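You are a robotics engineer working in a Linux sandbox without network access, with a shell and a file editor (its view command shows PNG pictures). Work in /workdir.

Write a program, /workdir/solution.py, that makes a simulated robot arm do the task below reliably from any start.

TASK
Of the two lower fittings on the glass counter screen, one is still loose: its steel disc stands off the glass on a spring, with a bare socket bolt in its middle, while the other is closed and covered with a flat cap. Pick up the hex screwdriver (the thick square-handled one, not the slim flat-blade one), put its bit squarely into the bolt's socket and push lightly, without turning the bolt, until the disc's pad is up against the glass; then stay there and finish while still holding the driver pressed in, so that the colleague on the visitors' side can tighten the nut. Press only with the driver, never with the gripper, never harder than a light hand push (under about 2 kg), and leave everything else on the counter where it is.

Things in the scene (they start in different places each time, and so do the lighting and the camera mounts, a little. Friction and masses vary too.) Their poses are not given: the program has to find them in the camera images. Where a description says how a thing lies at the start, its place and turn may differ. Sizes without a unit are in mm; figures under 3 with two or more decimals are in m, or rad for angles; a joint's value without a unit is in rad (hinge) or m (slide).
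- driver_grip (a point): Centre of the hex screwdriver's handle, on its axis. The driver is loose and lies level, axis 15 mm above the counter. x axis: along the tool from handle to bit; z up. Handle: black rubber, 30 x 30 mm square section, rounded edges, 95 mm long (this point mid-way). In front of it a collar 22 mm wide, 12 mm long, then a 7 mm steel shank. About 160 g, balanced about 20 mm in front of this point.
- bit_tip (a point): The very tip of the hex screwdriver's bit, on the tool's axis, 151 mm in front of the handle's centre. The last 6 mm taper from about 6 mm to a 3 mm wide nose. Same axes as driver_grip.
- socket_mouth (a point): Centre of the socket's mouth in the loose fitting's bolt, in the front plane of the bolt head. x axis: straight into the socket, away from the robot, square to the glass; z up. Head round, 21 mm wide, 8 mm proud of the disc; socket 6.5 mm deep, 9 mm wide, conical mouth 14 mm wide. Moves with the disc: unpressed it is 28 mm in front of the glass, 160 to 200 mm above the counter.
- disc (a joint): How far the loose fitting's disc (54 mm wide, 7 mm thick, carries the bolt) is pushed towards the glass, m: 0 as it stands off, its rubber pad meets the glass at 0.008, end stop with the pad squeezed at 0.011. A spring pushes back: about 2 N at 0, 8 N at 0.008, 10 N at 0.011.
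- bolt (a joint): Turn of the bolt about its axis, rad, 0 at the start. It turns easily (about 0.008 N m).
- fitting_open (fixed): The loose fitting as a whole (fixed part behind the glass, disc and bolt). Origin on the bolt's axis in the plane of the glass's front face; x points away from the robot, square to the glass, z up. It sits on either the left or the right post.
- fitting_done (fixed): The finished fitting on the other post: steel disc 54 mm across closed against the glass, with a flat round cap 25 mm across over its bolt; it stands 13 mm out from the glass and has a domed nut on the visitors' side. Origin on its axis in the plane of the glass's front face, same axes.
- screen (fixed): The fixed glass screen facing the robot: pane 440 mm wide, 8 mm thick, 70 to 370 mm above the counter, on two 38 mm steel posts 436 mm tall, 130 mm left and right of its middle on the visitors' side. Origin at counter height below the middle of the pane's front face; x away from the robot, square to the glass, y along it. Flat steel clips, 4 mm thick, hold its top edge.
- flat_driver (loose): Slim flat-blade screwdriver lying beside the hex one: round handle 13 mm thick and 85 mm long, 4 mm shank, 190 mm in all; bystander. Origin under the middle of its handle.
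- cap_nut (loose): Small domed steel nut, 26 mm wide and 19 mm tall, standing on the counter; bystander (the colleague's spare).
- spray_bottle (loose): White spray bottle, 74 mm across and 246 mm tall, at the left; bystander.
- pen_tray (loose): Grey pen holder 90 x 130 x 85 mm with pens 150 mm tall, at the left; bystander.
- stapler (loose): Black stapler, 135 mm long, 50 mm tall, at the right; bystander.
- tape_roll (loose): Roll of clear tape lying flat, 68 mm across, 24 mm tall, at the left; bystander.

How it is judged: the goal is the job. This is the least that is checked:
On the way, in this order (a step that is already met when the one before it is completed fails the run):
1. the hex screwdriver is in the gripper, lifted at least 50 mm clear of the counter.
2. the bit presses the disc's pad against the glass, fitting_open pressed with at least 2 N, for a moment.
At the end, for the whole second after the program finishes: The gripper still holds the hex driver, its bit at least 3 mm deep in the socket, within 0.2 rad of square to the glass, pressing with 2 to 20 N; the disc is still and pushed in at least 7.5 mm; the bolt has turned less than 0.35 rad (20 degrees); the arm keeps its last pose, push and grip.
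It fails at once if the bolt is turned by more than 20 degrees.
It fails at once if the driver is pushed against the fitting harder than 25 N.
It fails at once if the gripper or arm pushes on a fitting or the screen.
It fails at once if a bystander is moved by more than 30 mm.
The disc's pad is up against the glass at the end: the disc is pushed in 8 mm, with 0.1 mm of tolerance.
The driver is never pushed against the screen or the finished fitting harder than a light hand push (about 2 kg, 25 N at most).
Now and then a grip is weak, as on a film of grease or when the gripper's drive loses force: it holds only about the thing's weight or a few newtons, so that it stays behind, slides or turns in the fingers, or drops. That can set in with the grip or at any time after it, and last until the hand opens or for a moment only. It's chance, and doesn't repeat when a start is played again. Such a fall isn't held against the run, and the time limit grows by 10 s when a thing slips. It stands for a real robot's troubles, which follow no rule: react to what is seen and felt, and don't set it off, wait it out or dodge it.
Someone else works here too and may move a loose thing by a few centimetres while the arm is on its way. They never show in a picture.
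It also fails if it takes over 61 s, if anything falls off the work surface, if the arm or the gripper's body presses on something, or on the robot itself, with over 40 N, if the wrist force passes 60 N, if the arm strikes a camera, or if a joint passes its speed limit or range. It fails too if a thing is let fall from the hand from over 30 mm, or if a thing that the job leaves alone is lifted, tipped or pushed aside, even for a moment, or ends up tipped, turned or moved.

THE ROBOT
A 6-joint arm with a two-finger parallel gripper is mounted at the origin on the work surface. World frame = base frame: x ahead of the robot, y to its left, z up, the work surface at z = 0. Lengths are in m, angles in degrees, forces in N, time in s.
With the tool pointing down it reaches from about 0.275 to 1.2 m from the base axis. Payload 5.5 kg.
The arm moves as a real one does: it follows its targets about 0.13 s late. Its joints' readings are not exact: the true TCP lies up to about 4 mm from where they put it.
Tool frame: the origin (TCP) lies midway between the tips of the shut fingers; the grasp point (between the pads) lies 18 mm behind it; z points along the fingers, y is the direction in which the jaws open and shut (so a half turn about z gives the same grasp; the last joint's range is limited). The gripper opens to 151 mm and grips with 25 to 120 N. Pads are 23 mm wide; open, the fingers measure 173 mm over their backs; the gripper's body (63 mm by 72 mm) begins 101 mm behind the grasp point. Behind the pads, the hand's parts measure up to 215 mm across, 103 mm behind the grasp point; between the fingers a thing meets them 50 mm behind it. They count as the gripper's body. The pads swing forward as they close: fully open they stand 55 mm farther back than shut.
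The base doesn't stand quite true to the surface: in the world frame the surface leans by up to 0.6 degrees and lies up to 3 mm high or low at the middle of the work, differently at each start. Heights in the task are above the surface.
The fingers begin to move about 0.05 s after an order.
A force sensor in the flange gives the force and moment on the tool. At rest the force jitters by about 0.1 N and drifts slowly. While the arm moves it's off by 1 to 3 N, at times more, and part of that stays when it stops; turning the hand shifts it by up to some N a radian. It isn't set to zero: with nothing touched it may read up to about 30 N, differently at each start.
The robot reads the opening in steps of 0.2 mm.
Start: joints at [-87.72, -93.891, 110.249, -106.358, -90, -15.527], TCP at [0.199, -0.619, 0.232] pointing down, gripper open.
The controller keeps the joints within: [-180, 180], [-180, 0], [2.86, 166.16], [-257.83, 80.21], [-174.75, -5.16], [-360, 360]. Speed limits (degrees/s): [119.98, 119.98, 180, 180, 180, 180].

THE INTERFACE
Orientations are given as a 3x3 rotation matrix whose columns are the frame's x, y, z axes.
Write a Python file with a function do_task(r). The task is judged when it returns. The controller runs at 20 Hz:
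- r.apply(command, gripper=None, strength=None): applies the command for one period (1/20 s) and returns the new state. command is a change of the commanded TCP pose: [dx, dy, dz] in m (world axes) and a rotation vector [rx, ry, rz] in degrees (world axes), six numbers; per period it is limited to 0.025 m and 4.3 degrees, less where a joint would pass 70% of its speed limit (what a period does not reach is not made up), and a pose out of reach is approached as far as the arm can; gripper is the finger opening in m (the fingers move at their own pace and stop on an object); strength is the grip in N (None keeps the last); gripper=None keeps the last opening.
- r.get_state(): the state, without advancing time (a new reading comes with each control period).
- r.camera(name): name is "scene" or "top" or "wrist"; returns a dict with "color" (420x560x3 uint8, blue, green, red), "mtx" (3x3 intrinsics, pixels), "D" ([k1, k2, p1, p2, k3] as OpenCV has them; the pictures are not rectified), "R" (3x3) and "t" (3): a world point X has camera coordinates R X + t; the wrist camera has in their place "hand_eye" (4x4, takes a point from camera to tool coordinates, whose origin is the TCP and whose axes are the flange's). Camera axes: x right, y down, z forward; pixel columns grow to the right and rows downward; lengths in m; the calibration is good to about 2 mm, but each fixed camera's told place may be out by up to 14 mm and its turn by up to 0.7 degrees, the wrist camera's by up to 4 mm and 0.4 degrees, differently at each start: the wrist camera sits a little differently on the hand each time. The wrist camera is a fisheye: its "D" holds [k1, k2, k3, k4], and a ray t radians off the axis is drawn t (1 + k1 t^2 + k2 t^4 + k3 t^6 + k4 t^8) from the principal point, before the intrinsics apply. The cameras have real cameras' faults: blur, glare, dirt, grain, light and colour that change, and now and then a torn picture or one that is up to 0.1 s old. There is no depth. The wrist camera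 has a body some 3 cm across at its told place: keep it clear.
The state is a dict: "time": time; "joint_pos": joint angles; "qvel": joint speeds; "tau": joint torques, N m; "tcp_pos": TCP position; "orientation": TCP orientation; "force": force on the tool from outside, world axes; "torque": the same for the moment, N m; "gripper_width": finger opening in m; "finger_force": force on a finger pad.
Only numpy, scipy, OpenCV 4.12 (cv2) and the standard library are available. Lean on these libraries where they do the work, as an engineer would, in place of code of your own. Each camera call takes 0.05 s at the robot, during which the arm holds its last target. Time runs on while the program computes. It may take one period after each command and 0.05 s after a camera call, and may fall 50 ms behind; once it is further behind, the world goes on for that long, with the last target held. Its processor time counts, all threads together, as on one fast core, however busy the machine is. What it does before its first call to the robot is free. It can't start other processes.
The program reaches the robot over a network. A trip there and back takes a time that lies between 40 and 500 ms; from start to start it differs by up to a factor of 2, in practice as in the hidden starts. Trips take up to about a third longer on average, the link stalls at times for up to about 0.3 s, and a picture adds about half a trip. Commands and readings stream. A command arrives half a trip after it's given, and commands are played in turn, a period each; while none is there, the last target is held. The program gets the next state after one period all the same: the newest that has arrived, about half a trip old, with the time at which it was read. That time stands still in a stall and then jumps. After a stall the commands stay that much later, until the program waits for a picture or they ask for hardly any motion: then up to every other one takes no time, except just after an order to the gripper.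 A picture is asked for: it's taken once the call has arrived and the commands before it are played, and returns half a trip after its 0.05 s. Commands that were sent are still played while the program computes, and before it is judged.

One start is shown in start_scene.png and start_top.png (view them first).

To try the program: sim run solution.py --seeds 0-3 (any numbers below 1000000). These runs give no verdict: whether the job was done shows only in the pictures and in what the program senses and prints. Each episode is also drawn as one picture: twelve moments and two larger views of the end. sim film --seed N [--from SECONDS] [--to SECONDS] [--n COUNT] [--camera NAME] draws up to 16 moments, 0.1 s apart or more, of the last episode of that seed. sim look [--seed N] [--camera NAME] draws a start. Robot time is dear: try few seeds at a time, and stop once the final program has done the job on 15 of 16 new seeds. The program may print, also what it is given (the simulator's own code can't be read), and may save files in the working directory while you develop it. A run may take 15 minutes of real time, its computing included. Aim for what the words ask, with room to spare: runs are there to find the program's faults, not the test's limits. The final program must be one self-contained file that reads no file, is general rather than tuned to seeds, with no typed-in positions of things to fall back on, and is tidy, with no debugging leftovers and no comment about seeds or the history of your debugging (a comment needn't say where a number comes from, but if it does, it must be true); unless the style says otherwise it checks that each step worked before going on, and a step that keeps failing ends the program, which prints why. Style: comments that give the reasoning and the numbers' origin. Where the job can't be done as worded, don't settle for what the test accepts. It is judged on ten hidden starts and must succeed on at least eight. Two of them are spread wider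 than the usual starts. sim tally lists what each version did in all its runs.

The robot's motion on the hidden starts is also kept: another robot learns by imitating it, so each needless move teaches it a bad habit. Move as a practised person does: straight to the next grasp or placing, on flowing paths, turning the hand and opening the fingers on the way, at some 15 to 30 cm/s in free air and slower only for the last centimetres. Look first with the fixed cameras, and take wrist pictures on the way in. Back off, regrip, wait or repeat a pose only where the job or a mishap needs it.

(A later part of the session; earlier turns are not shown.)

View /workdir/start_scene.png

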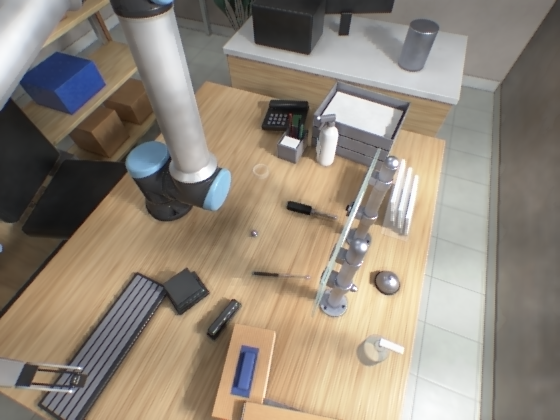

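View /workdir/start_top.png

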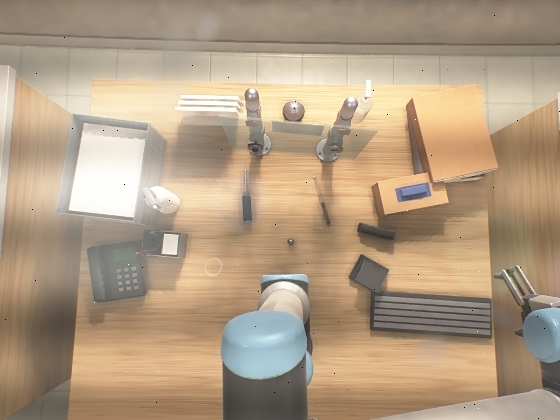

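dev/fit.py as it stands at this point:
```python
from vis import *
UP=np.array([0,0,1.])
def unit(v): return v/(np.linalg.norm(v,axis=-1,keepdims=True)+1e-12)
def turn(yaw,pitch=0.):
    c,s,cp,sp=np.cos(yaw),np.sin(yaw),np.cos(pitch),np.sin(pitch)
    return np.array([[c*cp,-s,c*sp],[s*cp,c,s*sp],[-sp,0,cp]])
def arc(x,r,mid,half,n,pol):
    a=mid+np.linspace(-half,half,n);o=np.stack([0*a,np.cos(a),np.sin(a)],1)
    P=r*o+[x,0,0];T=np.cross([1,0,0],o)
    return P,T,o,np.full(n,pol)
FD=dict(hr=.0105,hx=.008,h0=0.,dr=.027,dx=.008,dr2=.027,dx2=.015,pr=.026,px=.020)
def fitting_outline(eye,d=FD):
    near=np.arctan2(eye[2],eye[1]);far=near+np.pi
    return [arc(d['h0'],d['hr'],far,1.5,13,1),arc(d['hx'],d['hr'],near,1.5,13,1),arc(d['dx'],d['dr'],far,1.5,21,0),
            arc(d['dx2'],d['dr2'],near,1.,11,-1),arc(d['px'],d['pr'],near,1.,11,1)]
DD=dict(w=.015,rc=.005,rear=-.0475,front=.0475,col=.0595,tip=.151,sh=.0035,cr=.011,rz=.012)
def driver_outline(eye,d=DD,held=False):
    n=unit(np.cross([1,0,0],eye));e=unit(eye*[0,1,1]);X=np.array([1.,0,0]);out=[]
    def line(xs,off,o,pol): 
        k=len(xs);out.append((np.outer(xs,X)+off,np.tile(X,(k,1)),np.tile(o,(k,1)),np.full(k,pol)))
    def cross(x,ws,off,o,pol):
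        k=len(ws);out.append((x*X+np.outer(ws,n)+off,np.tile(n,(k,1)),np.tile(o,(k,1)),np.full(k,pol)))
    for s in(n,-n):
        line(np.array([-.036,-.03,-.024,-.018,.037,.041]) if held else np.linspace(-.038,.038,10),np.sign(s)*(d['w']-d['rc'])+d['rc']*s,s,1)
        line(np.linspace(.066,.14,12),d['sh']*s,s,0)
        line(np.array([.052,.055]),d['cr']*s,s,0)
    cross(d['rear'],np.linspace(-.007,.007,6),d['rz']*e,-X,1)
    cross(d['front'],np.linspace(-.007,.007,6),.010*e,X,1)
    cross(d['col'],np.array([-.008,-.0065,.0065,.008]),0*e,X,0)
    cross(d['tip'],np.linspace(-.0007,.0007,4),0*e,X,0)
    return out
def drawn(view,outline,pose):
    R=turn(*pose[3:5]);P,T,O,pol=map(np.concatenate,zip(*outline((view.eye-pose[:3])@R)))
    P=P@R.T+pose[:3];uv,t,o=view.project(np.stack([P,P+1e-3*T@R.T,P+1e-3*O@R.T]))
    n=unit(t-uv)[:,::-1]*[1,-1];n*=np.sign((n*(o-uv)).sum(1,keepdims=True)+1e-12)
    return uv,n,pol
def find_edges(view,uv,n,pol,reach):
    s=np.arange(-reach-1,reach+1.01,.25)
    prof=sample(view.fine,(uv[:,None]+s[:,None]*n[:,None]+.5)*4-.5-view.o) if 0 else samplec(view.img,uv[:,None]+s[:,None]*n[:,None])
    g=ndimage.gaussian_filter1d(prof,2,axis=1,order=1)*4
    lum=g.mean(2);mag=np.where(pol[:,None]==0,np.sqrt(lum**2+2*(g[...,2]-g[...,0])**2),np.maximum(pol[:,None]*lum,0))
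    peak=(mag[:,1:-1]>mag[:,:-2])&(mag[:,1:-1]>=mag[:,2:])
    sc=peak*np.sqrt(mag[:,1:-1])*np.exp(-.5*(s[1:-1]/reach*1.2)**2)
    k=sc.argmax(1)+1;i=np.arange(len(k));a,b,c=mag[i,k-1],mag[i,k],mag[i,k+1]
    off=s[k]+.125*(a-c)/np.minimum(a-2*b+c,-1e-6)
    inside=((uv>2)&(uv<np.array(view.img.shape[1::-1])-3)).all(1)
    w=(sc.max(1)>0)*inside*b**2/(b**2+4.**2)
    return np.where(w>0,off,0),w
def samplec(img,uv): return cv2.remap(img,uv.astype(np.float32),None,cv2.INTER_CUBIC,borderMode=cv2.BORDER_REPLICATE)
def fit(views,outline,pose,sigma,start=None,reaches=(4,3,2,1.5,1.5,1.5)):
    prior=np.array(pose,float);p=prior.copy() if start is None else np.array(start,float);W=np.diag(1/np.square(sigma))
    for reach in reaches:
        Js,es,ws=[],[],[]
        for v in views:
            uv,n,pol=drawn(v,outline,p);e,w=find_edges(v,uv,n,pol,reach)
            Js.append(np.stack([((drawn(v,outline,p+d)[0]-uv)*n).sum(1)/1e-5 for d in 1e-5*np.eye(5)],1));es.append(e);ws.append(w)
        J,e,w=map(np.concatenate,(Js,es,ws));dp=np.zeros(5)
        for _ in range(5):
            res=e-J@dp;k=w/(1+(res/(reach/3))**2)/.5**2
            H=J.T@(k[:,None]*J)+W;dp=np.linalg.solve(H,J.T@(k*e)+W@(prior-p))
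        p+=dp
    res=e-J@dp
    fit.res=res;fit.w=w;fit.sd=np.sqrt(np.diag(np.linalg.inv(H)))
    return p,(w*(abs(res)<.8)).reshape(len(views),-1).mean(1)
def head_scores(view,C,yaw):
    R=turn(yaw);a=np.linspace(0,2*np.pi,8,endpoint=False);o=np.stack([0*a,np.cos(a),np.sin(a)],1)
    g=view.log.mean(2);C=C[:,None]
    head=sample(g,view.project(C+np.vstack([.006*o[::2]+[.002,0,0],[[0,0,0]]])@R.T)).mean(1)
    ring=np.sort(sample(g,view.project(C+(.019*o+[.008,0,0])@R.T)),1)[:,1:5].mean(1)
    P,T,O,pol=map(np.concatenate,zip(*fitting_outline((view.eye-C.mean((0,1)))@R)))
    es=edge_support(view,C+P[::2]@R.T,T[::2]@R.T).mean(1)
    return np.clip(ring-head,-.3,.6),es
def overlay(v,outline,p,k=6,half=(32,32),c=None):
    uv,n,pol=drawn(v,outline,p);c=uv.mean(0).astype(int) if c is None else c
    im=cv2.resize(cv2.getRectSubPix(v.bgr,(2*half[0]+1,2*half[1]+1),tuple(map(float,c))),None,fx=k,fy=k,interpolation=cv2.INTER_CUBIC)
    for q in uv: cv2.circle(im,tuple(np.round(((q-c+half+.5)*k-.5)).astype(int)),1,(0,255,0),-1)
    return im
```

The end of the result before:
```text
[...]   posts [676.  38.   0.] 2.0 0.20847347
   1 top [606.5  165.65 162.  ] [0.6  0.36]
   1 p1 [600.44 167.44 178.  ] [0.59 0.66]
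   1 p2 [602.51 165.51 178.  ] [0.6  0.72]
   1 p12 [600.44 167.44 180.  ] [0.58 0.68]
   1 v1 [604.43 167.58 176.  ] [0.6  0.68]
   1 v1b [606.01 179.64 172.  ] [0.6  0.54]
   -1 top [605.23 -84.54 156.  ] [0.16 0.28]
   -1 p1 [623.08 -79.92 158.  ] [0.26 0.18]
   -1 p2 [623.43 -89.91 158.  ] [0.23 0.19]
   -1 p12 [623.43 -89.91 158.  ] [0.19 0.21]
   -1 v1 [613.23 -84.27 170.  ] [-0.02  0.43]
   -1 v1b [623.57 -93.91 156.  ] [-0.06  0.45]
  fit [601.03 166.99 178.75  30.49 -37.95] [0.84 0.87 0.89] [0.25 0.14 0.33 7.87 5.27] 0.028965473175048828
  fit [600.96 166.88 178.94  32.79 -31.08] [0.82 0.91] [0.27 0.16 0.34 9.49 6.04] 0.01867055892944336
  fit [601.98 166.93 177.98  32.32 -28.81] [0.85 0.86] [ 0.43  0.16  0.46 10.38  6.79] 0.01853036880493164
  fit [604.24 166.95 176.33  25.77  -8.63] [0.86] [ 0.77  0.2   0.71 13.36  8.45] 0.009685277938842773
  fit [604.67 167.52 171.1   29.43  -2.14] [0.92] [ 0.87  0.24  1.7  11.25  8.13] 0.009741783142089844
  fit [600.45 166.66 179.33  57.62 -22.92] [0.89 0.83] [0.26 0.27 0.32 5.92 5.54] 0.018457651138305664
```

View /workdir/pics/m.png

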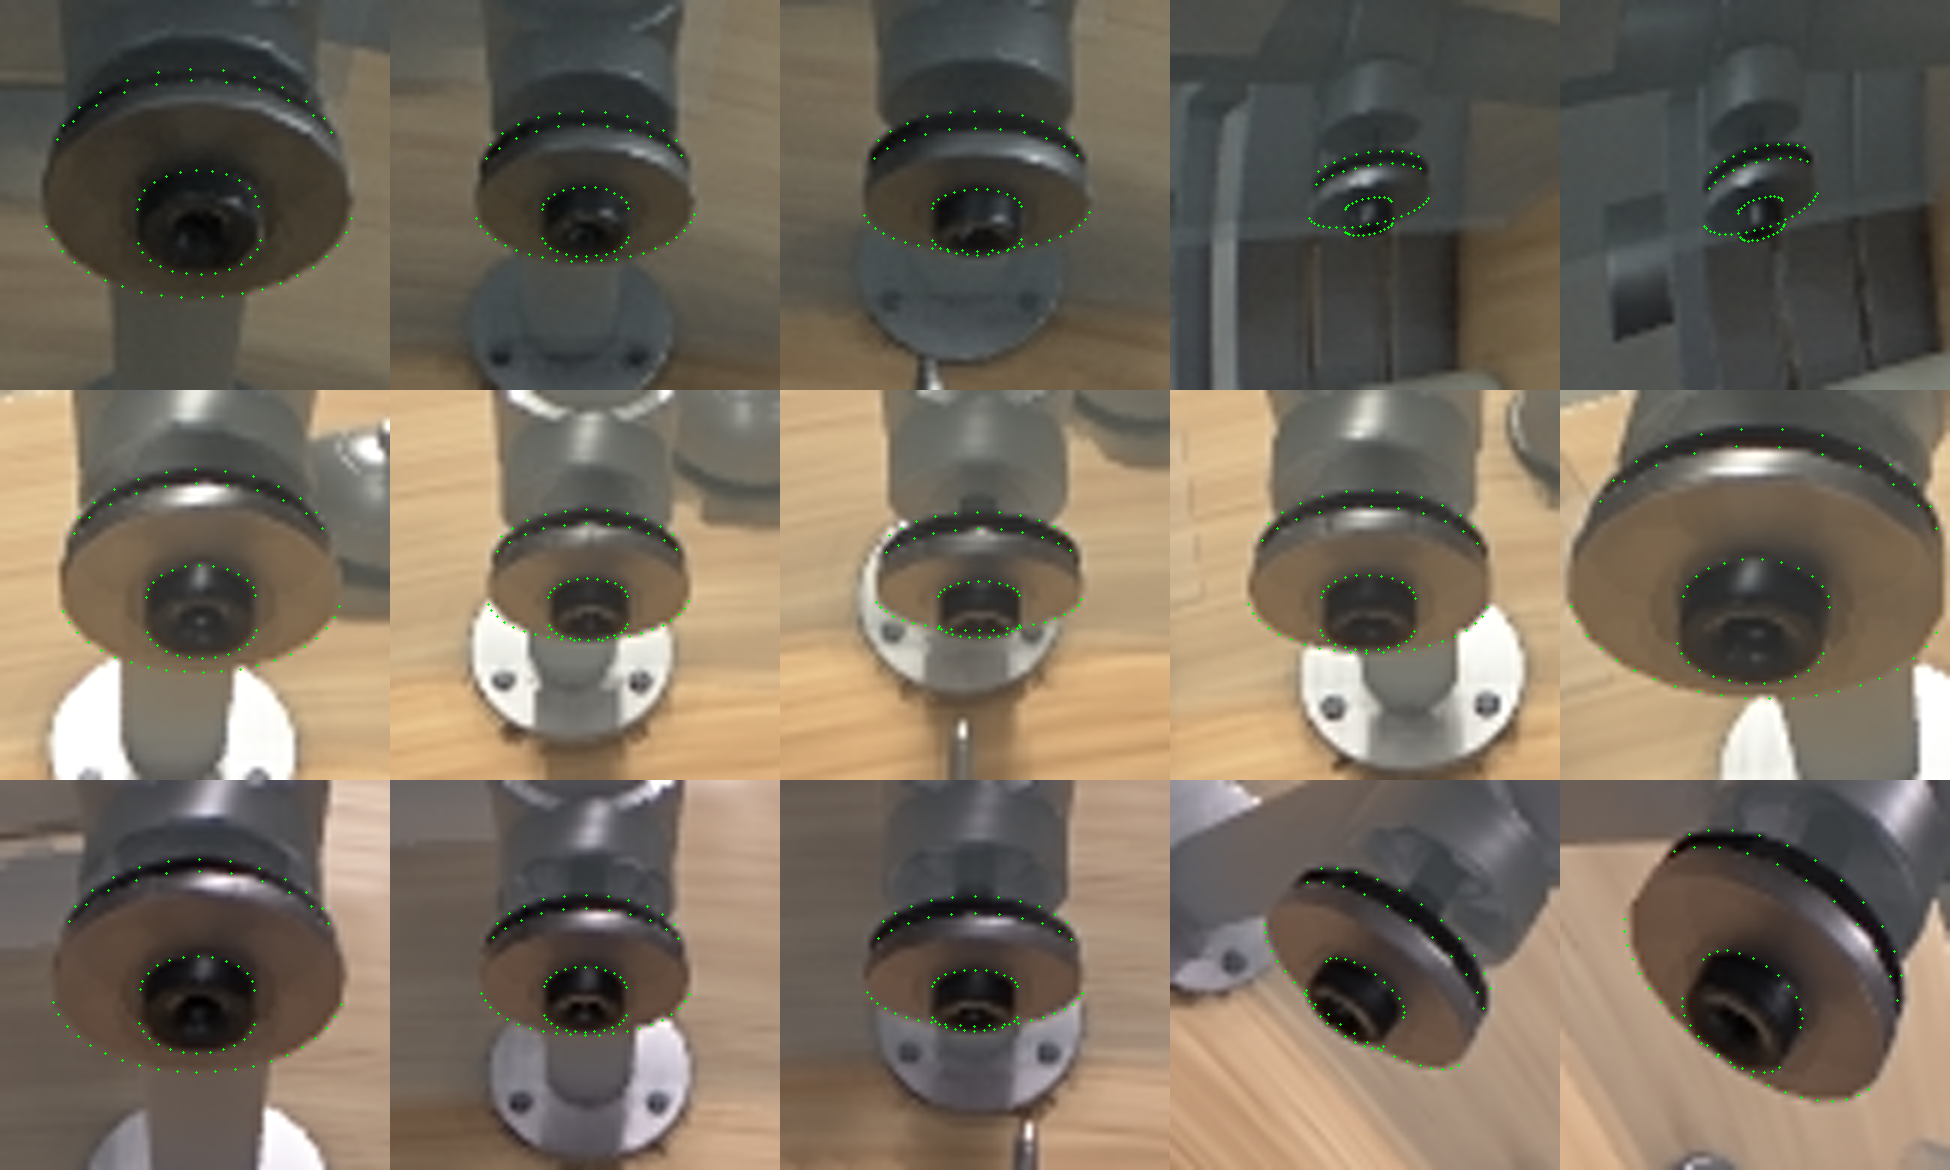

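```bash
cd /workdir; cat > dev/cal.py <<'E'
from fit import *
from scipy.optimize import least_squares
def calibrate(sets,outline,d,keys,sig):
    """sets: list of (views,pose,kw)"""
    d=dict(d);d0=dict(d);poses=[np.array(s[1]) for s in sets]
    for it in range(4):
        obs=[]
        for (vs,_,kw),p in zip(sets,poses):
            for v in vs:
                uv,n,pol=drawn(v,lambda e:outline(e,d,**kw),p);e,w=find_edges(v,uv,n,pol,1.5);obs.append((uv+e[:,None]*n,n,np.sqrt(w)))
        def f(x):
            dd={**d,**dict(zip(keys,x*1e-3))};r=[np.array([(dd[k]-d0[k])/.003 for k in keys])*.3];j=0
            for i,(vs,p0,kw) in enumerate(sets):
                p=x[len(keys)+5*i:][:5]*1e-3;r.append((p-p0)/sig*.3)
                for v in vs:
                    uv=drawn(v,lambda e:outline(e,dd,**kw),p)[0];o,n,w=obs[j];j+=1;r.append(((uv-o)*n).sum(1)*w)
            return np.concatenate(r)
        x=least_squares(f,np.r_[[d[k] for k in keys],np.ravel(poses)]*1e3,loss='soft_l1',f_scale=.3,max_nfev=8).x
        d.update(zip(keys,x*1e-3));poses=x[len(keys):].reshape(-1,5)*1e-3
    print({k:round(float(v)*1e3,2) for k,v in d.items()});return d,poses
E
cat > dev/t3.py <<'E'
import sys,pickle,time;sys.path.insert(0,'dev')
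from cal import *
np.set_printoptions(precision=2,suppress=True,linewidth=200)
sets=[];rows=[]
for f,i0,p,dp in (('32816',9,[.603,.188,.190,.175,0],[.464,-.232,.015,-.1,0]),('33347',5,[.679,.088,.165,-.17,0],[.502,.086,.015,-.14,0]),('33603',5,[.601,.167,.178,.025,0],[.444,.234,.015,.73,0])):
    log,shots=pickle.load(open(f'data/p1_{f}.pkl','rb'))
    S=[s for s in shots if s[1]=='wrist']
    W=[View(s[2],s[3]['tcp_pos'],s[3]['orientation']) for s in S]
    sets.append((W[i0:i0+3],np.array(p),{}))
    print(f)
    for vs in (W[:1],W[1:2],W[2:3],W[:2],W[:3]):
        q,ql=fit(vs,driver_outline,dp,[.02,.02,.01,.1,.005],reaches=(6,5,4,3,2,1.5,1.5,1.5));print('  table',q*1e3,ql,fit.sd*1e3)
    rows+=[overlay(v,driver_outline,q,5,(20,75),drawn(v,driver_outline,q)[0].mean(0).astype(int)) for v in W[:2]]
    R0=W[2].ori@np.diag([1,-1,-1.])@turn(0,np.radians(10));h=np.r_[(q[:3]-W[2].tcp)@R0,0,0];print('  inhand',h*1e3)
    H=[View(s[2],np.zeros(3),turn(0,-np.radians(10))@np.diag([1,-1,-1.])) for s in S[3:]]
    ho=lambda e:driver_outline(e,held=True)
    for v in H:
        g,ql=fit([v],ho,h,[.01,.005,.01,.03,.03]);print('  held',g*1e3,(g[:3]+.151*turn(*g[3:])[:,0])*1e3,ql,fit.sd*1e3)
    rows.append(overlay(v,ho,g,5,(20,75)))
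cv2.imwrite('pics/m.png',np.hstack(rows))
d,P=calibrate(sets,fitting_outline,FD,['hr','h0','dr','dx','dr2','dx2','pr','px'],np.array([.01,.01,.01,.02,.005]));print(P*1e3)
for (vs,_,_),p in zip(sets,P):
    for s in(vs[::2],vs[:1],vs[2:]): print(fit(s,lambda e:fitting_outline(e,d),p,[.01,.01,.01,.02,.005])[0]*1e3)
E
python3 dev/t3.py
```

View /workdir/pics/m.png

```text
32816
  table [ 466.08 -237.45   14.7   -84.36    1.08] [0.72] [0.32 0.28 1.42 3.82 4.85]
  table [ 465.28 -236.64   20.3   -81.82    3.8 ] [0.72] [0.34 0.21 1.   2.62 4.8 ]
  table [ 465.14 -236.41   18.97  -82.22    4.69] [0.69] [0.3  0.19 0.69 2.39 4.66]
  table [ 465.43 -236.8    20.46  -82.18    5.43] [0.68 0.72] [0.25 0.17 0.84 2.18 4.68]
  table [ 465.46 -236.64   19.77  -82.7     8.93] [0.7  0.72 0.7 ] [0.2  0.13 0.55 1.63 4.39]
  inhand [-16.03  -4.49  10.76   0.     0.  ]
  held [-15.32   2.11   9.51 -12.21  90.96] [135.05   0.27  -4.2 ] [0.74] [ 0.28  0.22  0.77  2.67 10.14]
  held [-15.42   1.67   8.91  20.87  95.73] [134.86   4.81  -5.52] [0.97] [0.25 0.2  0.7  2.36 8.36]
  held [-14.81   2.22  10.49  -9.14  75.68] [135.75   0.84  -0.93] [0.6] [0.26 0.22 0.72 2.78 9.16]
  held [-13.62   2.24  13.86 -10.44  23.54] [137.33   0.66  10.3 ] [0.58] [0.26 0.22 0.68 2.73 8.46]
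  held [-14.96   2.22   9.9   -8.88  88.85] [135.43   0.88  -3.5 ] [0.62] [0.25 0.22 0.71 2.8  8.14]
  held [-13.7    2.23  13.65 -10.35  26.19] [137.24   0.67   9.69] [0.6] [0.26 0.22 0.68 2.74 8.47]
  held [-13.57   1.67  14.05 -30.89  18.04] [137.33  -2.99  11.33] [0.54] [ 0.29  0.23  0.8   2.77 10.55]
  held [-14.64   2.26  11.1   -9.45  58.08] [136.09   0.83   2.33] [0.61] [0.26 0.22 0.7  2.74 8.94]
  held [-14.58   1.25  11.32  -0.83  55.54] [136.18   1.12   2.93] [0.67] [0.27 0.23 0.69 3.   8.39]
  held [-15.02   2.25   9.98  -9.12  77.01] [135.53   0.87  -1.63] [0.62] [0.26 0.22 0.7  2.78 8.57]
33347
  table [ 494.49   86.14   13.15 -167.73   -1.01] [0.9] [0.29 0.26 1.33 3.35 4.82]
  table [ 494.38   86.75   14.32 -168.41    1.41] [0.9] [0.26 0.21 0.95 2.72 4.64]
  table [ 498.6    86.43   20.34 -168.41   -1.6 ] [0.74] [0.33 0.18 0.65 2.26 4.84]
  table [ 494.43   86.47   13.9  -167.93    0.15] [0.9  0.92] [0.2  0.17 0.8  2.17 4.49]
  table [ 494.29   86.67   13.42 -167.65   -0.3 ] [0.9  0.92 0.88] [0.15 0.13 0.52 1.61 4.02]
  inhand [-25.69  -0.41   4.41   0.     0.  ]
  held [-27.07  -0.89   0.63 -22.31  37.66] [123.79  -4.25  -5.06] [0.85] [0.26 0.26 0.73 2.81 8.72]
  held [-27.    -0.98   0.39 -21.02  40.17] [123.85  -4.15  -5.68] [0.92] [0.27 0.23 0.72 2.64 8.84]
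  held [-25.59  -0.69   9.46 -22.82  47.47] [125.2   -4.14   2.3 ] [0.9] [0.27 0.21 0.67 2.45 8.37]
  held [-25.39  -0.7   10.   -22.76  42.7 ] [125.43  -4.13   3.55] [0.91] [0.27 0.21 0.67 2.45 8.29]
  held [-25.36  -0.7    9.85 -22.85  41.31] [125.47  -4.15   3.61] [0.91] [0.27 0.21 0.66 2.45 8.23]
  held [-25.4   -0.7    9.99 -22.66  42.92] [125.43  -4.12   3.51] [0.91] [0.27 0.21 0.67 2.44 8.3 ]
  held [-26.8   -0.99   0.6  -21.32  40.55] [124.04  -4.21  -5.52] [0.94] [0.26 0.23 0.72 2.64 8.56]
  held [-25.49  -0.67   9.79 -22.86  43.93] [125.33  -4.12   3.16] [0.89] [0.27 0.21 0.69 2.45 8.39]
  held [-25.44  -0.64   9.83 -22.93  46.92] [125.36  -4.09   2.74] [0.95] [0.25 0.21 0.67 2.47 8.01]
  held [-25.5   -0.67   9.81 -22.85  44.13] [125.31  -4.11   3.15] [0.89] [0.27 0.21 0.69 2.45 8.37]
33603
  table [445.22 235.89  10.45 653.89   1.75] [0.86] [0.31 0.29 1.4  4.03 4.84]
  table [445.52 236.33  14.58 656.89   1.33] [0.87] [0.24 0.24 1.07 2.54 4.68]
  table [445.52 236.8   19.41 654.27   4.34] [0.93] [0.2  0.2  0.64 2.32 4.37]
  table [445.27 235.92  11.98 656.9    4.21] [0.81 0.9 ] [0.19 0.18 0.87 2.14 4.58]
  table [445.25 236.1   12.79 655.85   7.31] [0.81 0.92 0.86] [0.14 0.14 0.69 1.6  4.28]
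  inhand [-15.63   0.69   3.77   0.     0.  ]
  held [-16.27   1.48   6.09 -25.38  93.38] [134.03  -2.33  -7.99] [0.69] [0.29 0.24 0.83 2.78 9.58]
  held [-15.5    0.47   8.8  -58.29  43.19] [135.1   -8.32   2.29] [0.95] [0.27 0.21 0.73 2.54 9.08]
  held [-15.58   1.59   7.94 -13.21  59.13] [135.15  -0.4   -0.98] [0.57] [0.28 0.25 0.74 2.83 8.87]
  held [-15.01   1.42   3.41 -11.81  -3.79] [135.98  -0.36   3.98] [0.51] [0.27 0.27 0.74 3.02 9.16]
  held [-14.32   1.74  12.05 -12.1   22.01] [136.63  -0.09   8.73] [0.57] [0.25 0.25 0.68 2.91 8.03]
  held [-15.04   1.51   3.29 -10.94  -1.61] [135.95  -0.14   3.54] [0.51] [0.27 0.27 0.74 3.03 9.21]
  held [-15.48   1.43   2.09 -11.07   6.97] [135.51  -0.24   1.04] [0.51] [0.26 0.28 0.73 3.17 9.08]
  held [-15.52   1.67   1.79  -6.43  14.19] [135.46   0.7   -0.35] [0.53] [0.29 0.27 0.78 3.1  9.92]
  held [-14.63   1.83   4.37  -5.53 -19.33] [136.34   1.     7.29] [0.59] [0.25 0.26 0.68 3.01 8.52]
  held [-15.54   1.73   1.73  -3.72  14.28] [135.44   1.17  -0.43] [0.51] [0.29 0.27 0.77 3.14 9.86]
{'hr': 10.02, 'hx': 8.0, 'h0': -0.59, 'dr': 26.4, 'dx': 7.85, 'dr2': 25.45, 'dx2': 14.11, 'pr': 25.97, 'px': 18.67}
[[ 602.48  188.29  192.27  175.48    7.59]
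 [ 678.36   87.96  167.59 -171.2     7.98]
 [ 600.73  166.98  180.34   26.36   -3.82]]
[602.49 188.36 192.29 173.24   8.6 ]
[602.25 188.43 192.48 169.47   7.86]
[602.74 188.23 191.91 175.5    8.49]
[ 678.31   88.16  167.68 -172.68   10.1 ]
[ 677.71   88.36  168.34 -171.56    8.83]
[ 678.88   87.81  166.4  -172.62    9.1 ]
[600.67 166.89 180.41  25.93  -3.75]
[600.37 166.74 180.73  25.72  -4.08]
[601.33 167.32 179.12  27.3   -2.39]
```

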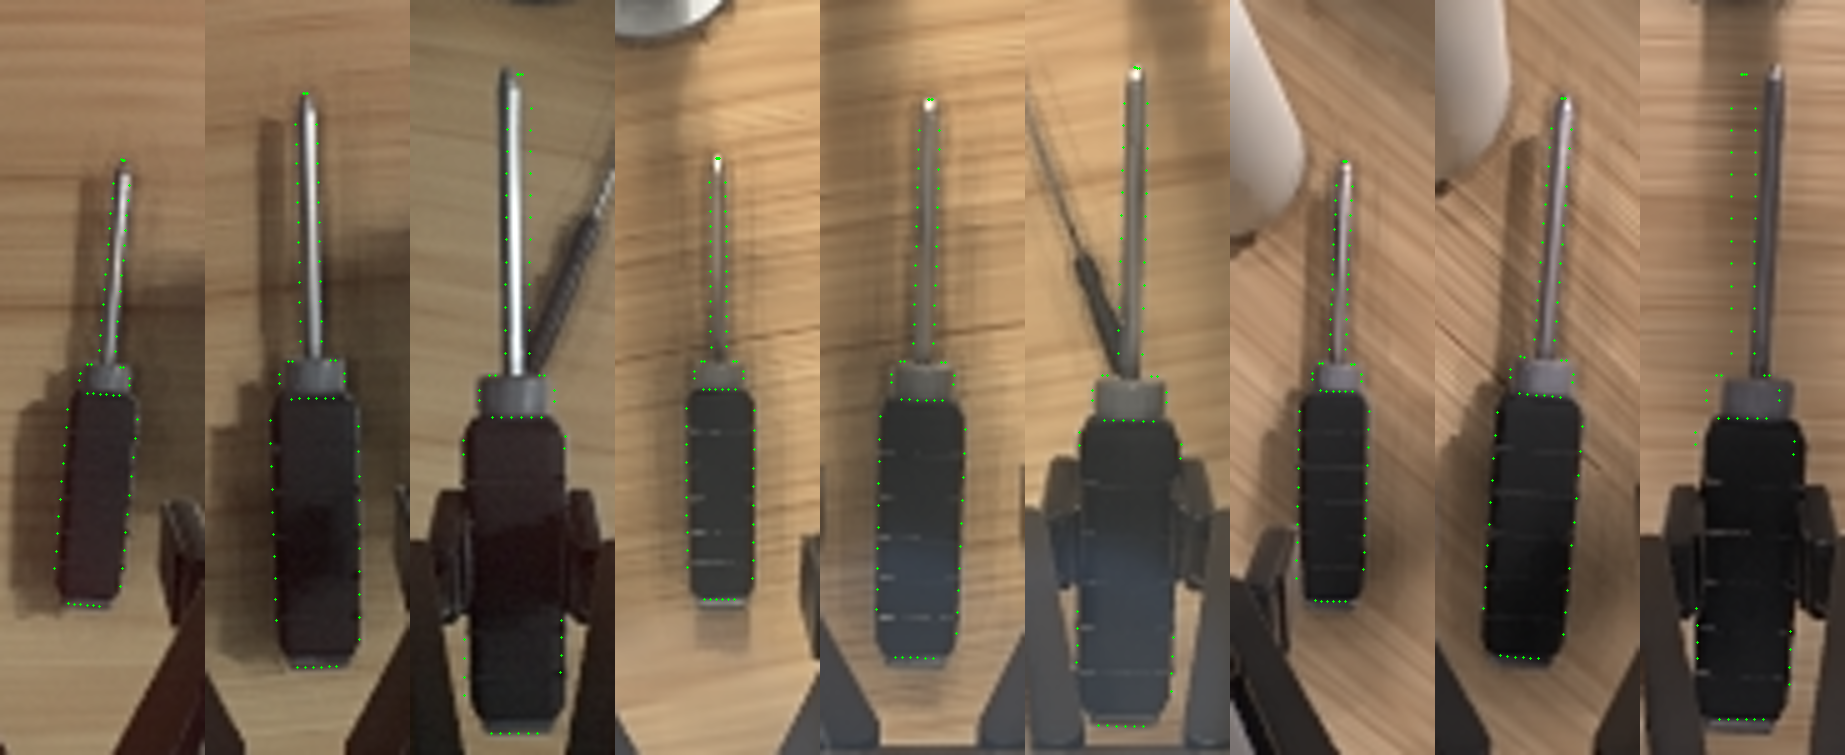

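```bash
cd /workdir; cat > dev/zoom2.py <<'E'
import sys,pickle,cv2,numpy as np
rows2=[]
for f in ('32816','33347','33603'):
    log,shots=pickle.load(open(f'data/p1_{f}.pkl','rb'))
    W=[s for s in shots if s[1]=='wrist']
    z=lambda im,k:cv2.resize(im,None,fx=k,fy=k,interpolation=cv2.INTER_CUBIC)
    for i in (1,3,5):
        im=W[i][2]['color'][125:280,258:308];c=im[...,2].astype(float)-im[...,0]
        rows2.append(np.vstack([z(im,4),cv2.cvtColor(z(np.clip(c*2+40,0,255).astype('u1'),4),8)]))
cv2.imwrite('pics/m2.png',np.hstack(rows2))
E
python3 dev/zoom2.py
cat > dev/t4.py <<'E'
import sys,pickle,time;sys.path.insert(0,'dev')
from fit import *
np.set_printoptions(precision=2,suppress=True,linewidth=200)
def table_height(a,b,c,yaw):
    g=grid(-.0,.16,-.12,.12,.002,0)@turn(yaw).T+[*c[:2],0]
    m=abs(grid(-.0,.16,-.12,.12,.002,0)[...,1])>.035
    out=[];zs=np.arange(-.016,.0161,.002)
    for z in zs:
        P=[]
        for v in(a,b):
            t=sample(v.log.mean(2),v.project(g+[0,0,z]));t=cv2.GaussianBlur(t,(0,0),.8)-cv2.GaussianBlur(t,(0,0),3)
            P.append(t/np.sqrt(cv2.blur(t*t,(11,11))+1e-5))
        out.append((P[0]*P[1])[m].mean())
    out=np.array(out);k=np.clip(out.argmax(),1,len(zs)-2);A,B,C=out[k-1:k+2]
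    return zs[k]+.001*(A-C)/(A-2*B+C),out
for f,i0,p,dp in (('32816',9,[.603,.188,.190,.175,0],[.465,-.237,.015,-.08,0]),('33347',5,[.679,.088,.165,-.17,0],[.494,.086,.015,-.168,0]),('33603',5,[.601,.167,.178,.025,0],[.445,.236,.015,.655,0])):
    log,shots=pickle.load(open(f'data/p1_{f}.pkl','rb'))
    S=[s for s in shots if s[1]=='wrist']
    W=[View(s[2],s[3]['tcp_pos'],s[3]['orientation']) for s in S]
    for i,j in((0,1),(0,2),(1,2),(2,4)):
        z,o=table_height(W[i],W[j],dp,dp[3]);print(f,i,j,round(z*1e3,2),o)
E
python3 dev/t4.py
```

View /workdir/pics/m2.png

```text
32816 0 1 -1.22 [0.65 0.65 0.65 0.65 0.65 0.66 0.66 0.66 0.66 0.65 0.65 0.65 0.64 0.64 0.63 0.63 0.63]
32816 0 2 -7.32 [0.6  0.6  0.61 0.61 0.61 0.61 0.61 0.6  0.6  0.59 0.57 0.56 0.54 0.53 0.52 0.51 0.5 ]
32816 1 2 -19.31 [0.68 0.68 0.67 0.67 0.66 0.65 0.65 0.65 0.64 0.64 0.64 0.63 0.62 0.61 0.61 0.6  0.6 ]
32816 2 4 -6.81 [0.57 0.58 0.58 0.59 0.59 0.59 0.59 0.58 0.58 0.57 0.56 0.55 0.53 0.51 0.49 0.48 0.46]
33347 0 1 -0.62 [0.65 0.67 0.7  0.72 0.73 0.74 0.75 0.76 0.76 0.76 0.75 0.74 0.72 0.71 0.69 0.67 0.64]
33347 0 2 1.92 [0.54 0.57 0.59 0.62 0.65 0.67 0.68 0.69 0.7  0.7  0.7  0.69 0.67 0.65 0.63 0.61 0.59]
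33347 1 2 2.87 [0.73 0.74 0.74 0.74 0.75 0.75 0.75 0.75 0.75 0.75 0.75 0.75 0.75 0.74 0.74 0.74 0.74]
33347 2 4 -0.74 [0.54 0.58 0.61 0.65 0.68 0.71 0.72 0.73 0.73 0.73 0.71 0.69 0.66 0.62 0.58 0.55 0.51]
33603 0 1 -0.1 [0.67 0.68 0.69 0.69 0.7  0.7  0.71 0.71 0.71 0.71 0.71 0.7  0.7  0.69 0.68 0.66 0.65]
33603 0 2 -0.26 [0.58 0.6  0.62 0.63 0.65 0.66 0.67 0.67 0.67 0.67 0.66 0.65 0.64 0.62 0.6  0.57 0.55]
33603 1 2 -0.65 [0.71 0.71 0.72 0.72 0.72 0.73 0.73 0.73 0.73 0.72 0.72 0.72 0.71 0.71 0.71 0.7  0.7 ]
33603 2 4 -1.2 [0.64 0.66 0.67 0.68 0.69 0.7  0.7  0.7  0.7  0.7  0.69 0.68 0.67 0.66 0.64 0.62 0.61]
```

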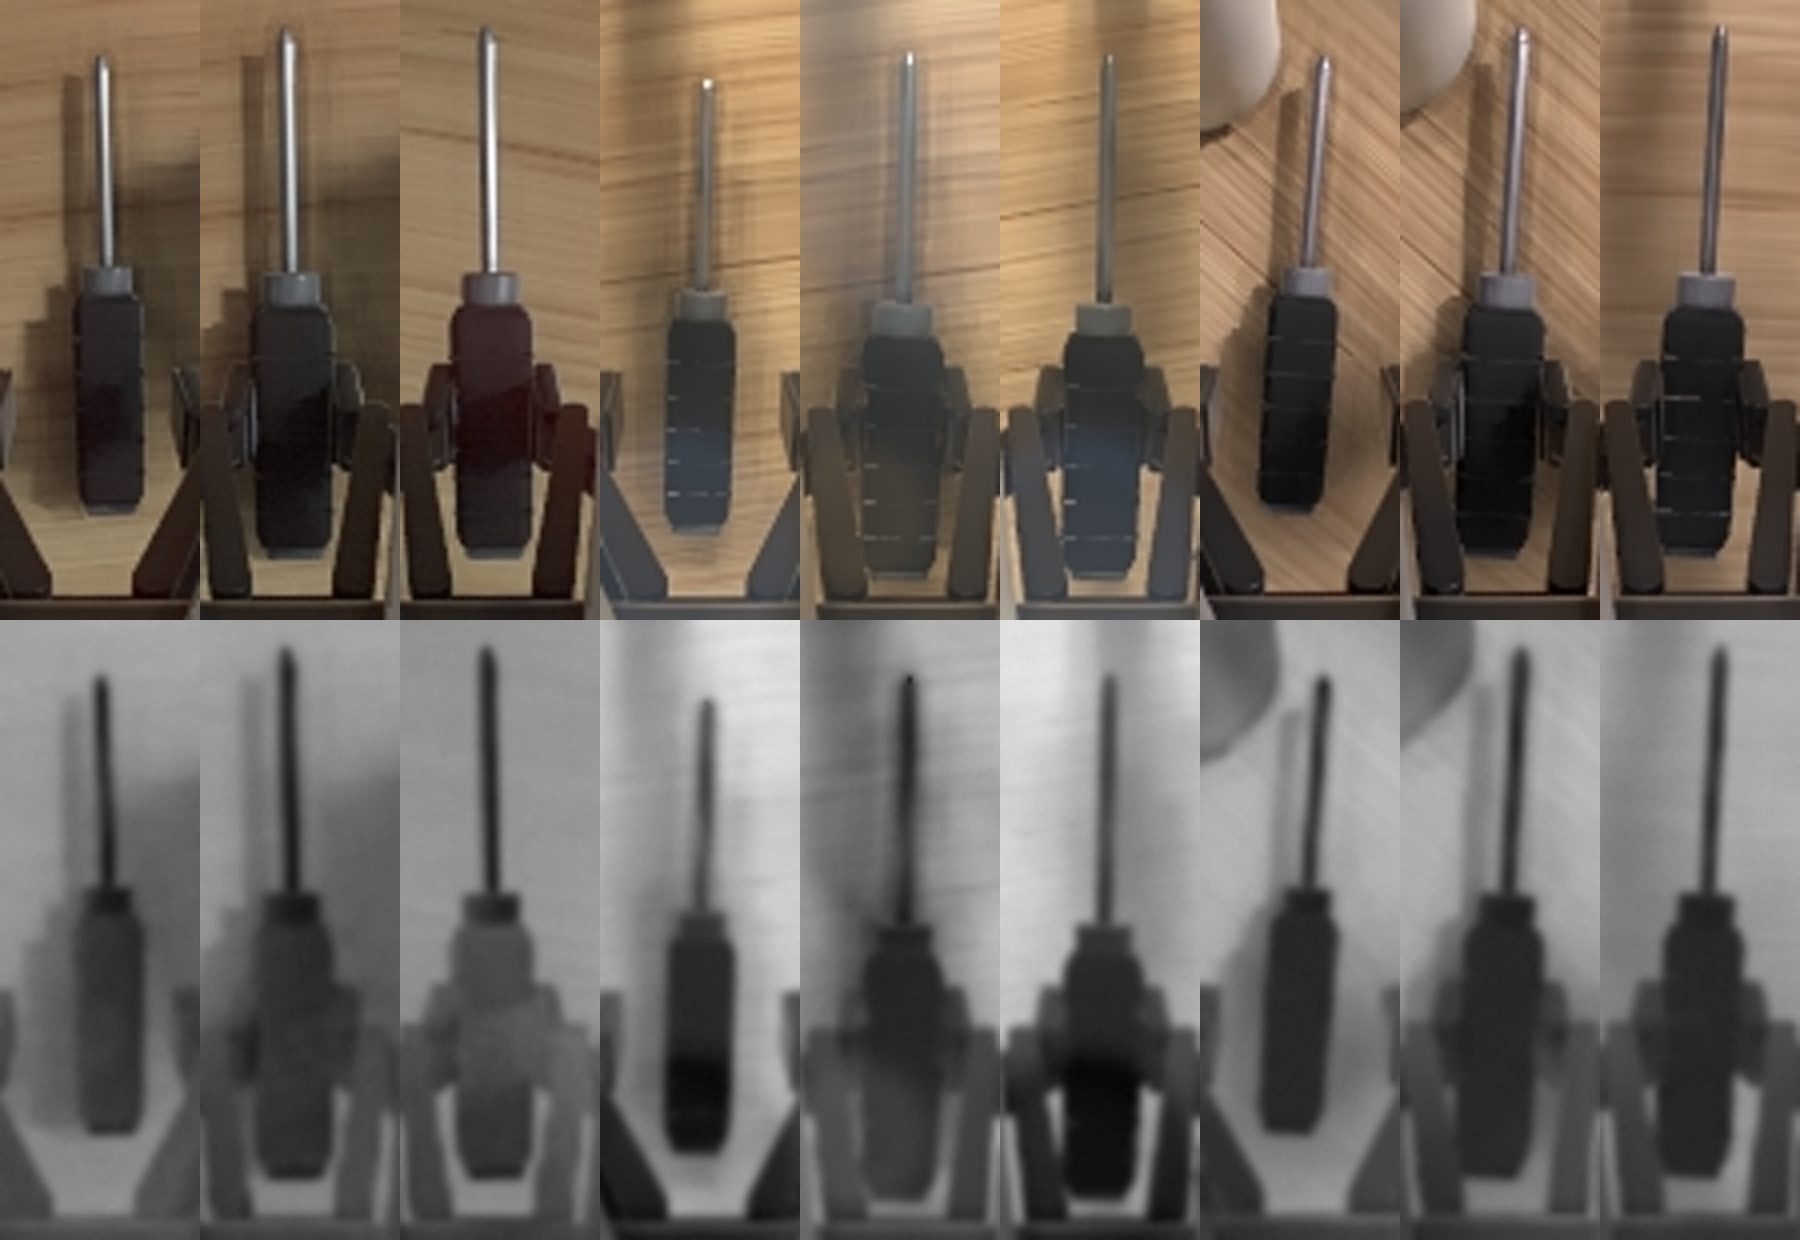

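```bash
cd /workdir; python3 - <<'E'
s=open('dev/fit.py').read()
s=s.replace("d['rc']*s,s,1)","d['rc']*s,s,2)").replace("d['sh']*s,s,0)","d['sh']*s,s,2)").replace("d['cr']*s,s,0)","d['cr']*s,s,2)").replace("d['rz']*e,-X,1)","d['rz']*e,-X,2)").replace("0*e,X,0)","0*e,X,2)")
s=s.replace("    peak=(mag","    mag=np.where(pol[:,None]==2,np.maximum(g[...,2]-g[...,0],0)*1.5,mag)\n    peak=(mag")
s=s.replace("FD=dict(hr=.0105,hx=.008,h0=0.,dr=.027,dx=.008,dr2=.027,dx2=.015,pr=.026,px=.020)","FD=dict(hr=.0100,hx=.008,h0=-.0006,dr=.0264,dx=.0079,dr2=.0255,dx2=.0141,pr=.026,px=.0187)").replace("rear=-.0475","rear=-.0495")
open('dev/fit.py','w').write(s)
E
cat > dev/t3.py <<'E'
import sys,pickle,time;sys.path.insert(0,'dev')
from cal import *
np.set_printoptions(precision=2,suppress=True,linewidth=200)
for rnd in (0,1):
  sets=[];rows=[]
  for f,i0,p,dp in (('32816',9,[.603,.188,.190,.175,0],[.464,-.232,.015,-.1,0]),('33347',5,[.679,.088,.165,-.17,0],[.498,.086,.015,-.14,0]),('33603',5,[.601,.167,.178,.025,0],[.444,.234,.015,.7,0])):
    log,shots=pickle.load(open(f'data/p1_{f}.pkl','rb'))
    S=[s for s in shots if s[1]=='wrist']
    W=[View(s[2],s[3]['tcp_pos'],s[3]['orientation']) for s in S]
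    print(f)
    for vs in (W[:1],W[1:2],W[2:3],W[:2],W[:3]):
        q,ql=fit(vs,driver_outline,dp,[.02,.02,.01,.1,.005],reaches=(6,5,4,3,2,1.5,1.5,1.5))
        if rnd:print('  table',q*1e3,ql,fit.sd*1e3)
    sets.append((W[:3],q,{}))
    rows+=[overlay(v,driver_outline,q,5,(20,75),drawn(v,driver_outline,q)[0].mean(0).astype(int)) for v in W[:2]]
    R0=W[2].ori@np.diag([1,-1,-1.])@turn(0,np.radians(10));h=np.r_[(q[:3]-W[3].tcp)@R0,0,0];h[1]=0;print('  inhand',h*1e3)
    H=[View(s[2],np.zeros(3),turn(0,-np.radians(10))@np.diag([1,-1,-1.])) for s in S[3:]]
    ho=lambda e:driver_outline(e,held=True)
    for v in H:
        g,ql=fit([v],ho,h,[.01,.005,.01,.03,.03],reaches=(6,5,4,3,2,1.5,1.5,1.5))
        g2,ql=fit([v],ho,h,[.01,.005,.01,.03,.002],start=g)
        if rnd:print('  held',g*1e3,(g[:3]+.151*turn(*g[3:])[:,0])*1e3,ql,g2*1e3)
    rows.append(overlay(v,ho,g,5,(20,75)))
  if not rnd:
    d,P=calibrate(sets,driver_outline,DD,['w','rear','col','tip','sh','cr'],np.array([.01,.01,.004,.02,.005]));DD.update(d);print(P*1e3)
cv2.imwrite('pics/m.png',np.hstack(rows))
E
python3 dev/t3.py
```

```text
32816
  inhand [-16.37   0.     7.31   0.     0.  ]
33347
  inhand [-26.66   0.     6.61   0.     0.  ]
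33603
  inhand [-16.47   0.     6.3    0.     0.  ]
{'w': 15.13, 'rc': 5.0, 'rear': -51.84, 'front': 47.5, 'col': 58.43, 'tip': 149.79, 'sh': 3.4, 'cr': 10.53, 'rz': 12.0}
[[ 466.74 -237.43   15.68  -84.08   14.02]
 [ 494.51   86.75   14.48 -167.4    -8.66]
 [ 445.88  236.4    14.46  653.97    1.54]]
32816
  table [ 466.01 -238.32   14.93  -78.05    2.45] [0.9] [0.38 0.31 1.63 3.6  4.88]
  table [ 466.59 -237.51   15.11  -83.26    2.43] [0.89] [0.24 0.22 0.83 2.76 4.57]
  table [ 466.82 -236.81   15.47  -88.07    3.46] [0.89] [0.22 0.2  0.63 2.39 4.29]
  table [ 466.49 -237.82   15.33  -81.36    3.7 ] [0.87 0.9 ] [0.2  0.19 0.74 2.28 4.45]
  table [ 466.66 -237.43   15.47  -83.8     5.49] [0.86 0.89 0.88] [0.15 0.14 0.48 1.71 3.89]
  inhand [-15.29   0.     5.57   0.     0.  ]
  held [-14.45   1.4    6.02  18.31  19.92] [136.49   4.17   3.01] [0.9] [-14.67   1.39   5.53  18.36   0.95]
  held [-14.39   1.6    6.07  15.32  18.27] [136.57   3.92   3.31] [0.93] [-14.56   1.63   5.71  14.98   0.89]
  held [-14.31   1.58   6.1   15.69  16.63] [136.65   3.94   3.59] [0.93] [-14.58   1.61   5.62  15.32   0.72]
  held [-14.4    1.59   5.73  15.83  19.29] [136.56   3.98   2.82] [0.94] [-14.68   1.62   5.2   15.37   0.84]
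  held [-14.49   1.61   5.47  15.81  27.98] [136.44   3.99   1.25] [0.89] [-14.08   1.6    6.91  15.71   0.2 ]
  held [-14.32   1.59   5.9   15.82  16.45] [136.64   3.98   3.41] [0.94] [-14.56   1.61   5.45  15.58   0.8 ]
  held [-14.31   1.53   5.94  16.7   13.7 ] [136.65   4.05   3.87] [0.91] [-14.53   1.55   5.6   16.49   0.65]
  held [-14.34   1.59   5.93  15.67  11.82] [136.63   3.96   4.15] [0.93] [-14.54   1.61   5.58  15.48   0.55]
  held [-14.48   1.54   5.35  16.31  22.31] [136.47   4.01   1.98] [0.86] [-14.15   1.52   6.47  16.47   0.18]
  held [-14.32   1.57   6.07  16.04  12.28] [136.65   3.99   4.21] [0.93] [-14.51   1.58   5.77  15.94   0.57]
33347
  table [ 494.55   86.31   15.19 -166.34   -1.01] [0.94] [0.28 0.26 1.29 3.51 4.8 ]
  table [ 494.82   86.77   14.84 -167.71   -2.23] [0.94] [0.25 0.21 0.83 2.55 4.57]
  table [ 494.41   86.93   14.34 -168.81   -2.57] [0.86] [0.23 0.18 0.63 2.23 4.31]
  table [ 494.69   86.58   14.89 -166.44   -3.01] [0.94 0.94] [0.19 0.16 0.7  2.08 4.41]
  table [ 494.57   86.75   14.56 -167.56   -4.17] [0.94 0.94 0.87] [0.15 0.12 0.47 1.53 3.91]
  inhand [-25.82   0.     4.89   0.     0.  ]
  held [-25.68  -0.97   4.43 -20.61 -10.09] [125.28  -4.08   5.95] [0.86] [-25.56  -0.98   4.62 -20.68  -0.5 ]
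  held [-25.43  -0.96   4.04 -19.95  -9.44] [125.53  -3.97   5.46] [0.96] [-25.34  -0.97   4.19 -20.03  -0.47]
  held [-25.46  -0.98   3.88 -19.94  -9.64] [125.5   -3.99   5.34] [0.94] [-25.38  -0.98   4.01 -20.07  -0.46]
  held [-25.39  -0.97   4.04 -20.17 -10.52] [125.57  -4.02   5.63] [0.96] [-25.3   -0.97   4.16 -20.32  -0.52]
  held [-25.42  -0.99   3.97 -20.16  -9.49] [125.54  -4.03   5.4 ] [0.96] [-25.35  -1.     4.06 -20.19  -0.45]
  held [-25.35  -0.98   4.18 -20.08 -10.92] [125.61  -4.01   5.83] [0.95] [-25.26  -0.97   4.3  -20.27  -0.53]
  held [-25.58  -1.02   3.8  -19.82  -4.  ] [125.39  -4.01   4.4 ] [0.9] [-25.53  -1.01   3.86 -19.97  -0.22]
  held [-25.49  -0.9    4.01 -20.59  -7.03] [125.47  -4.01   5.07] [0.92] [-25.42  -0.91   4.13 -20.76  -0.37]
  held [-25.81  -0.94   2.97 -20.49   2.61] [125.16  -4.04   2.57] [0.96] [-25.84  -0.95   2.92 -20.31   0.15]
  held [-25.48  -0.89   4.1  -20.64  -7.87] [125.49  -4.     5.29] [0.92] [-25.41  -0.89   4.18 -20.78  -0.42]
33603
  table [446.09 235.88  14.49 661.56   0.18] [0.91] [0.31 0.3  1.31 3.84 4.81]
  table [445.91 236.46  14.67 652.88  -0.6 ] [0.95] [0.22 0.22 0.81 2.55 4.53]
  table [445.79 236.54  14.3  652.19   0.64] [0.94] [0.19 0.2  0.62 2.23 4.26]
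  table [445.95 236.29  14.61 655.16  -1.01] [0.91 0.95] [0.18 0.18 0.68 2.11 4.36]
  table [445.85 236.43  14.43 653.54  -0.36] [0.9  0.95 0.94] [0.13 0.13 0.46 1.54 3.85]
  inhand [-15.55   0.     4.64   0.     0.  ]
  held [-14.85   0.24   5.02 -59.73  -2.72] [135.88  -8.77   5.43] [0.94] [-14.83   0.26   5.13 -60.03  -0.14]
  held [-15.22   0.15   3.1  -57.6   10.5 ] [135.52  -8.54   1.52] [0.95] [-15.06   0.17   3.69 -57.43   0.11]
  held [-14.65   0.2    4.5  -56.77  -2.17] [136.1   -8.37   4.82] [0.95] [-14.63   0.2    4.55 -56.91  -0.11]
  held [-14.6    0.2    4.93 -56.57  -7.1 ] [136.15  -8.34   6.01] [0.95] [-14.53   0.19   5.11 -56.42  -0.39]
  held [-14.59   0.23   4.78 -56.91  -2.4 ] [136.16  -8.36   5.14] [0.95] [-14.56   0.22   4.84 -56.99  -0.13]
  held [-14.58   0.2    4.88 -56.68  -6.75] [136.17  -8.35   5.9 ] [0.94] [-14.5    0.19   5.07 -56.63  -0.36]
  held [-14.75   0.23   4.85 -56.54  -8.57] [136.    -8.3    6.14] [0.93] [-14.73   0.23   4.86 -56.71  -0.37]
  held [-14.9    0.22   4.69 -56.03  -7.32] [135.86  -8.23   5.79] [0.94] [-14.81   0.22   4.82 -56.27  -0.4 ]
  held [-15.31   0.21   3.31 -56.16   8.56] [135.45  -8.27   2.01] [0.93] [-15.41   0.21   3.11 -55.98   0.46]
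  held [-14.81   0.24   4.9  -56.16 -10.05] [135.94  -8.24   6.41] [0.94] [-14.74   0.24   4.98 -56.48  -0.5 ]
```

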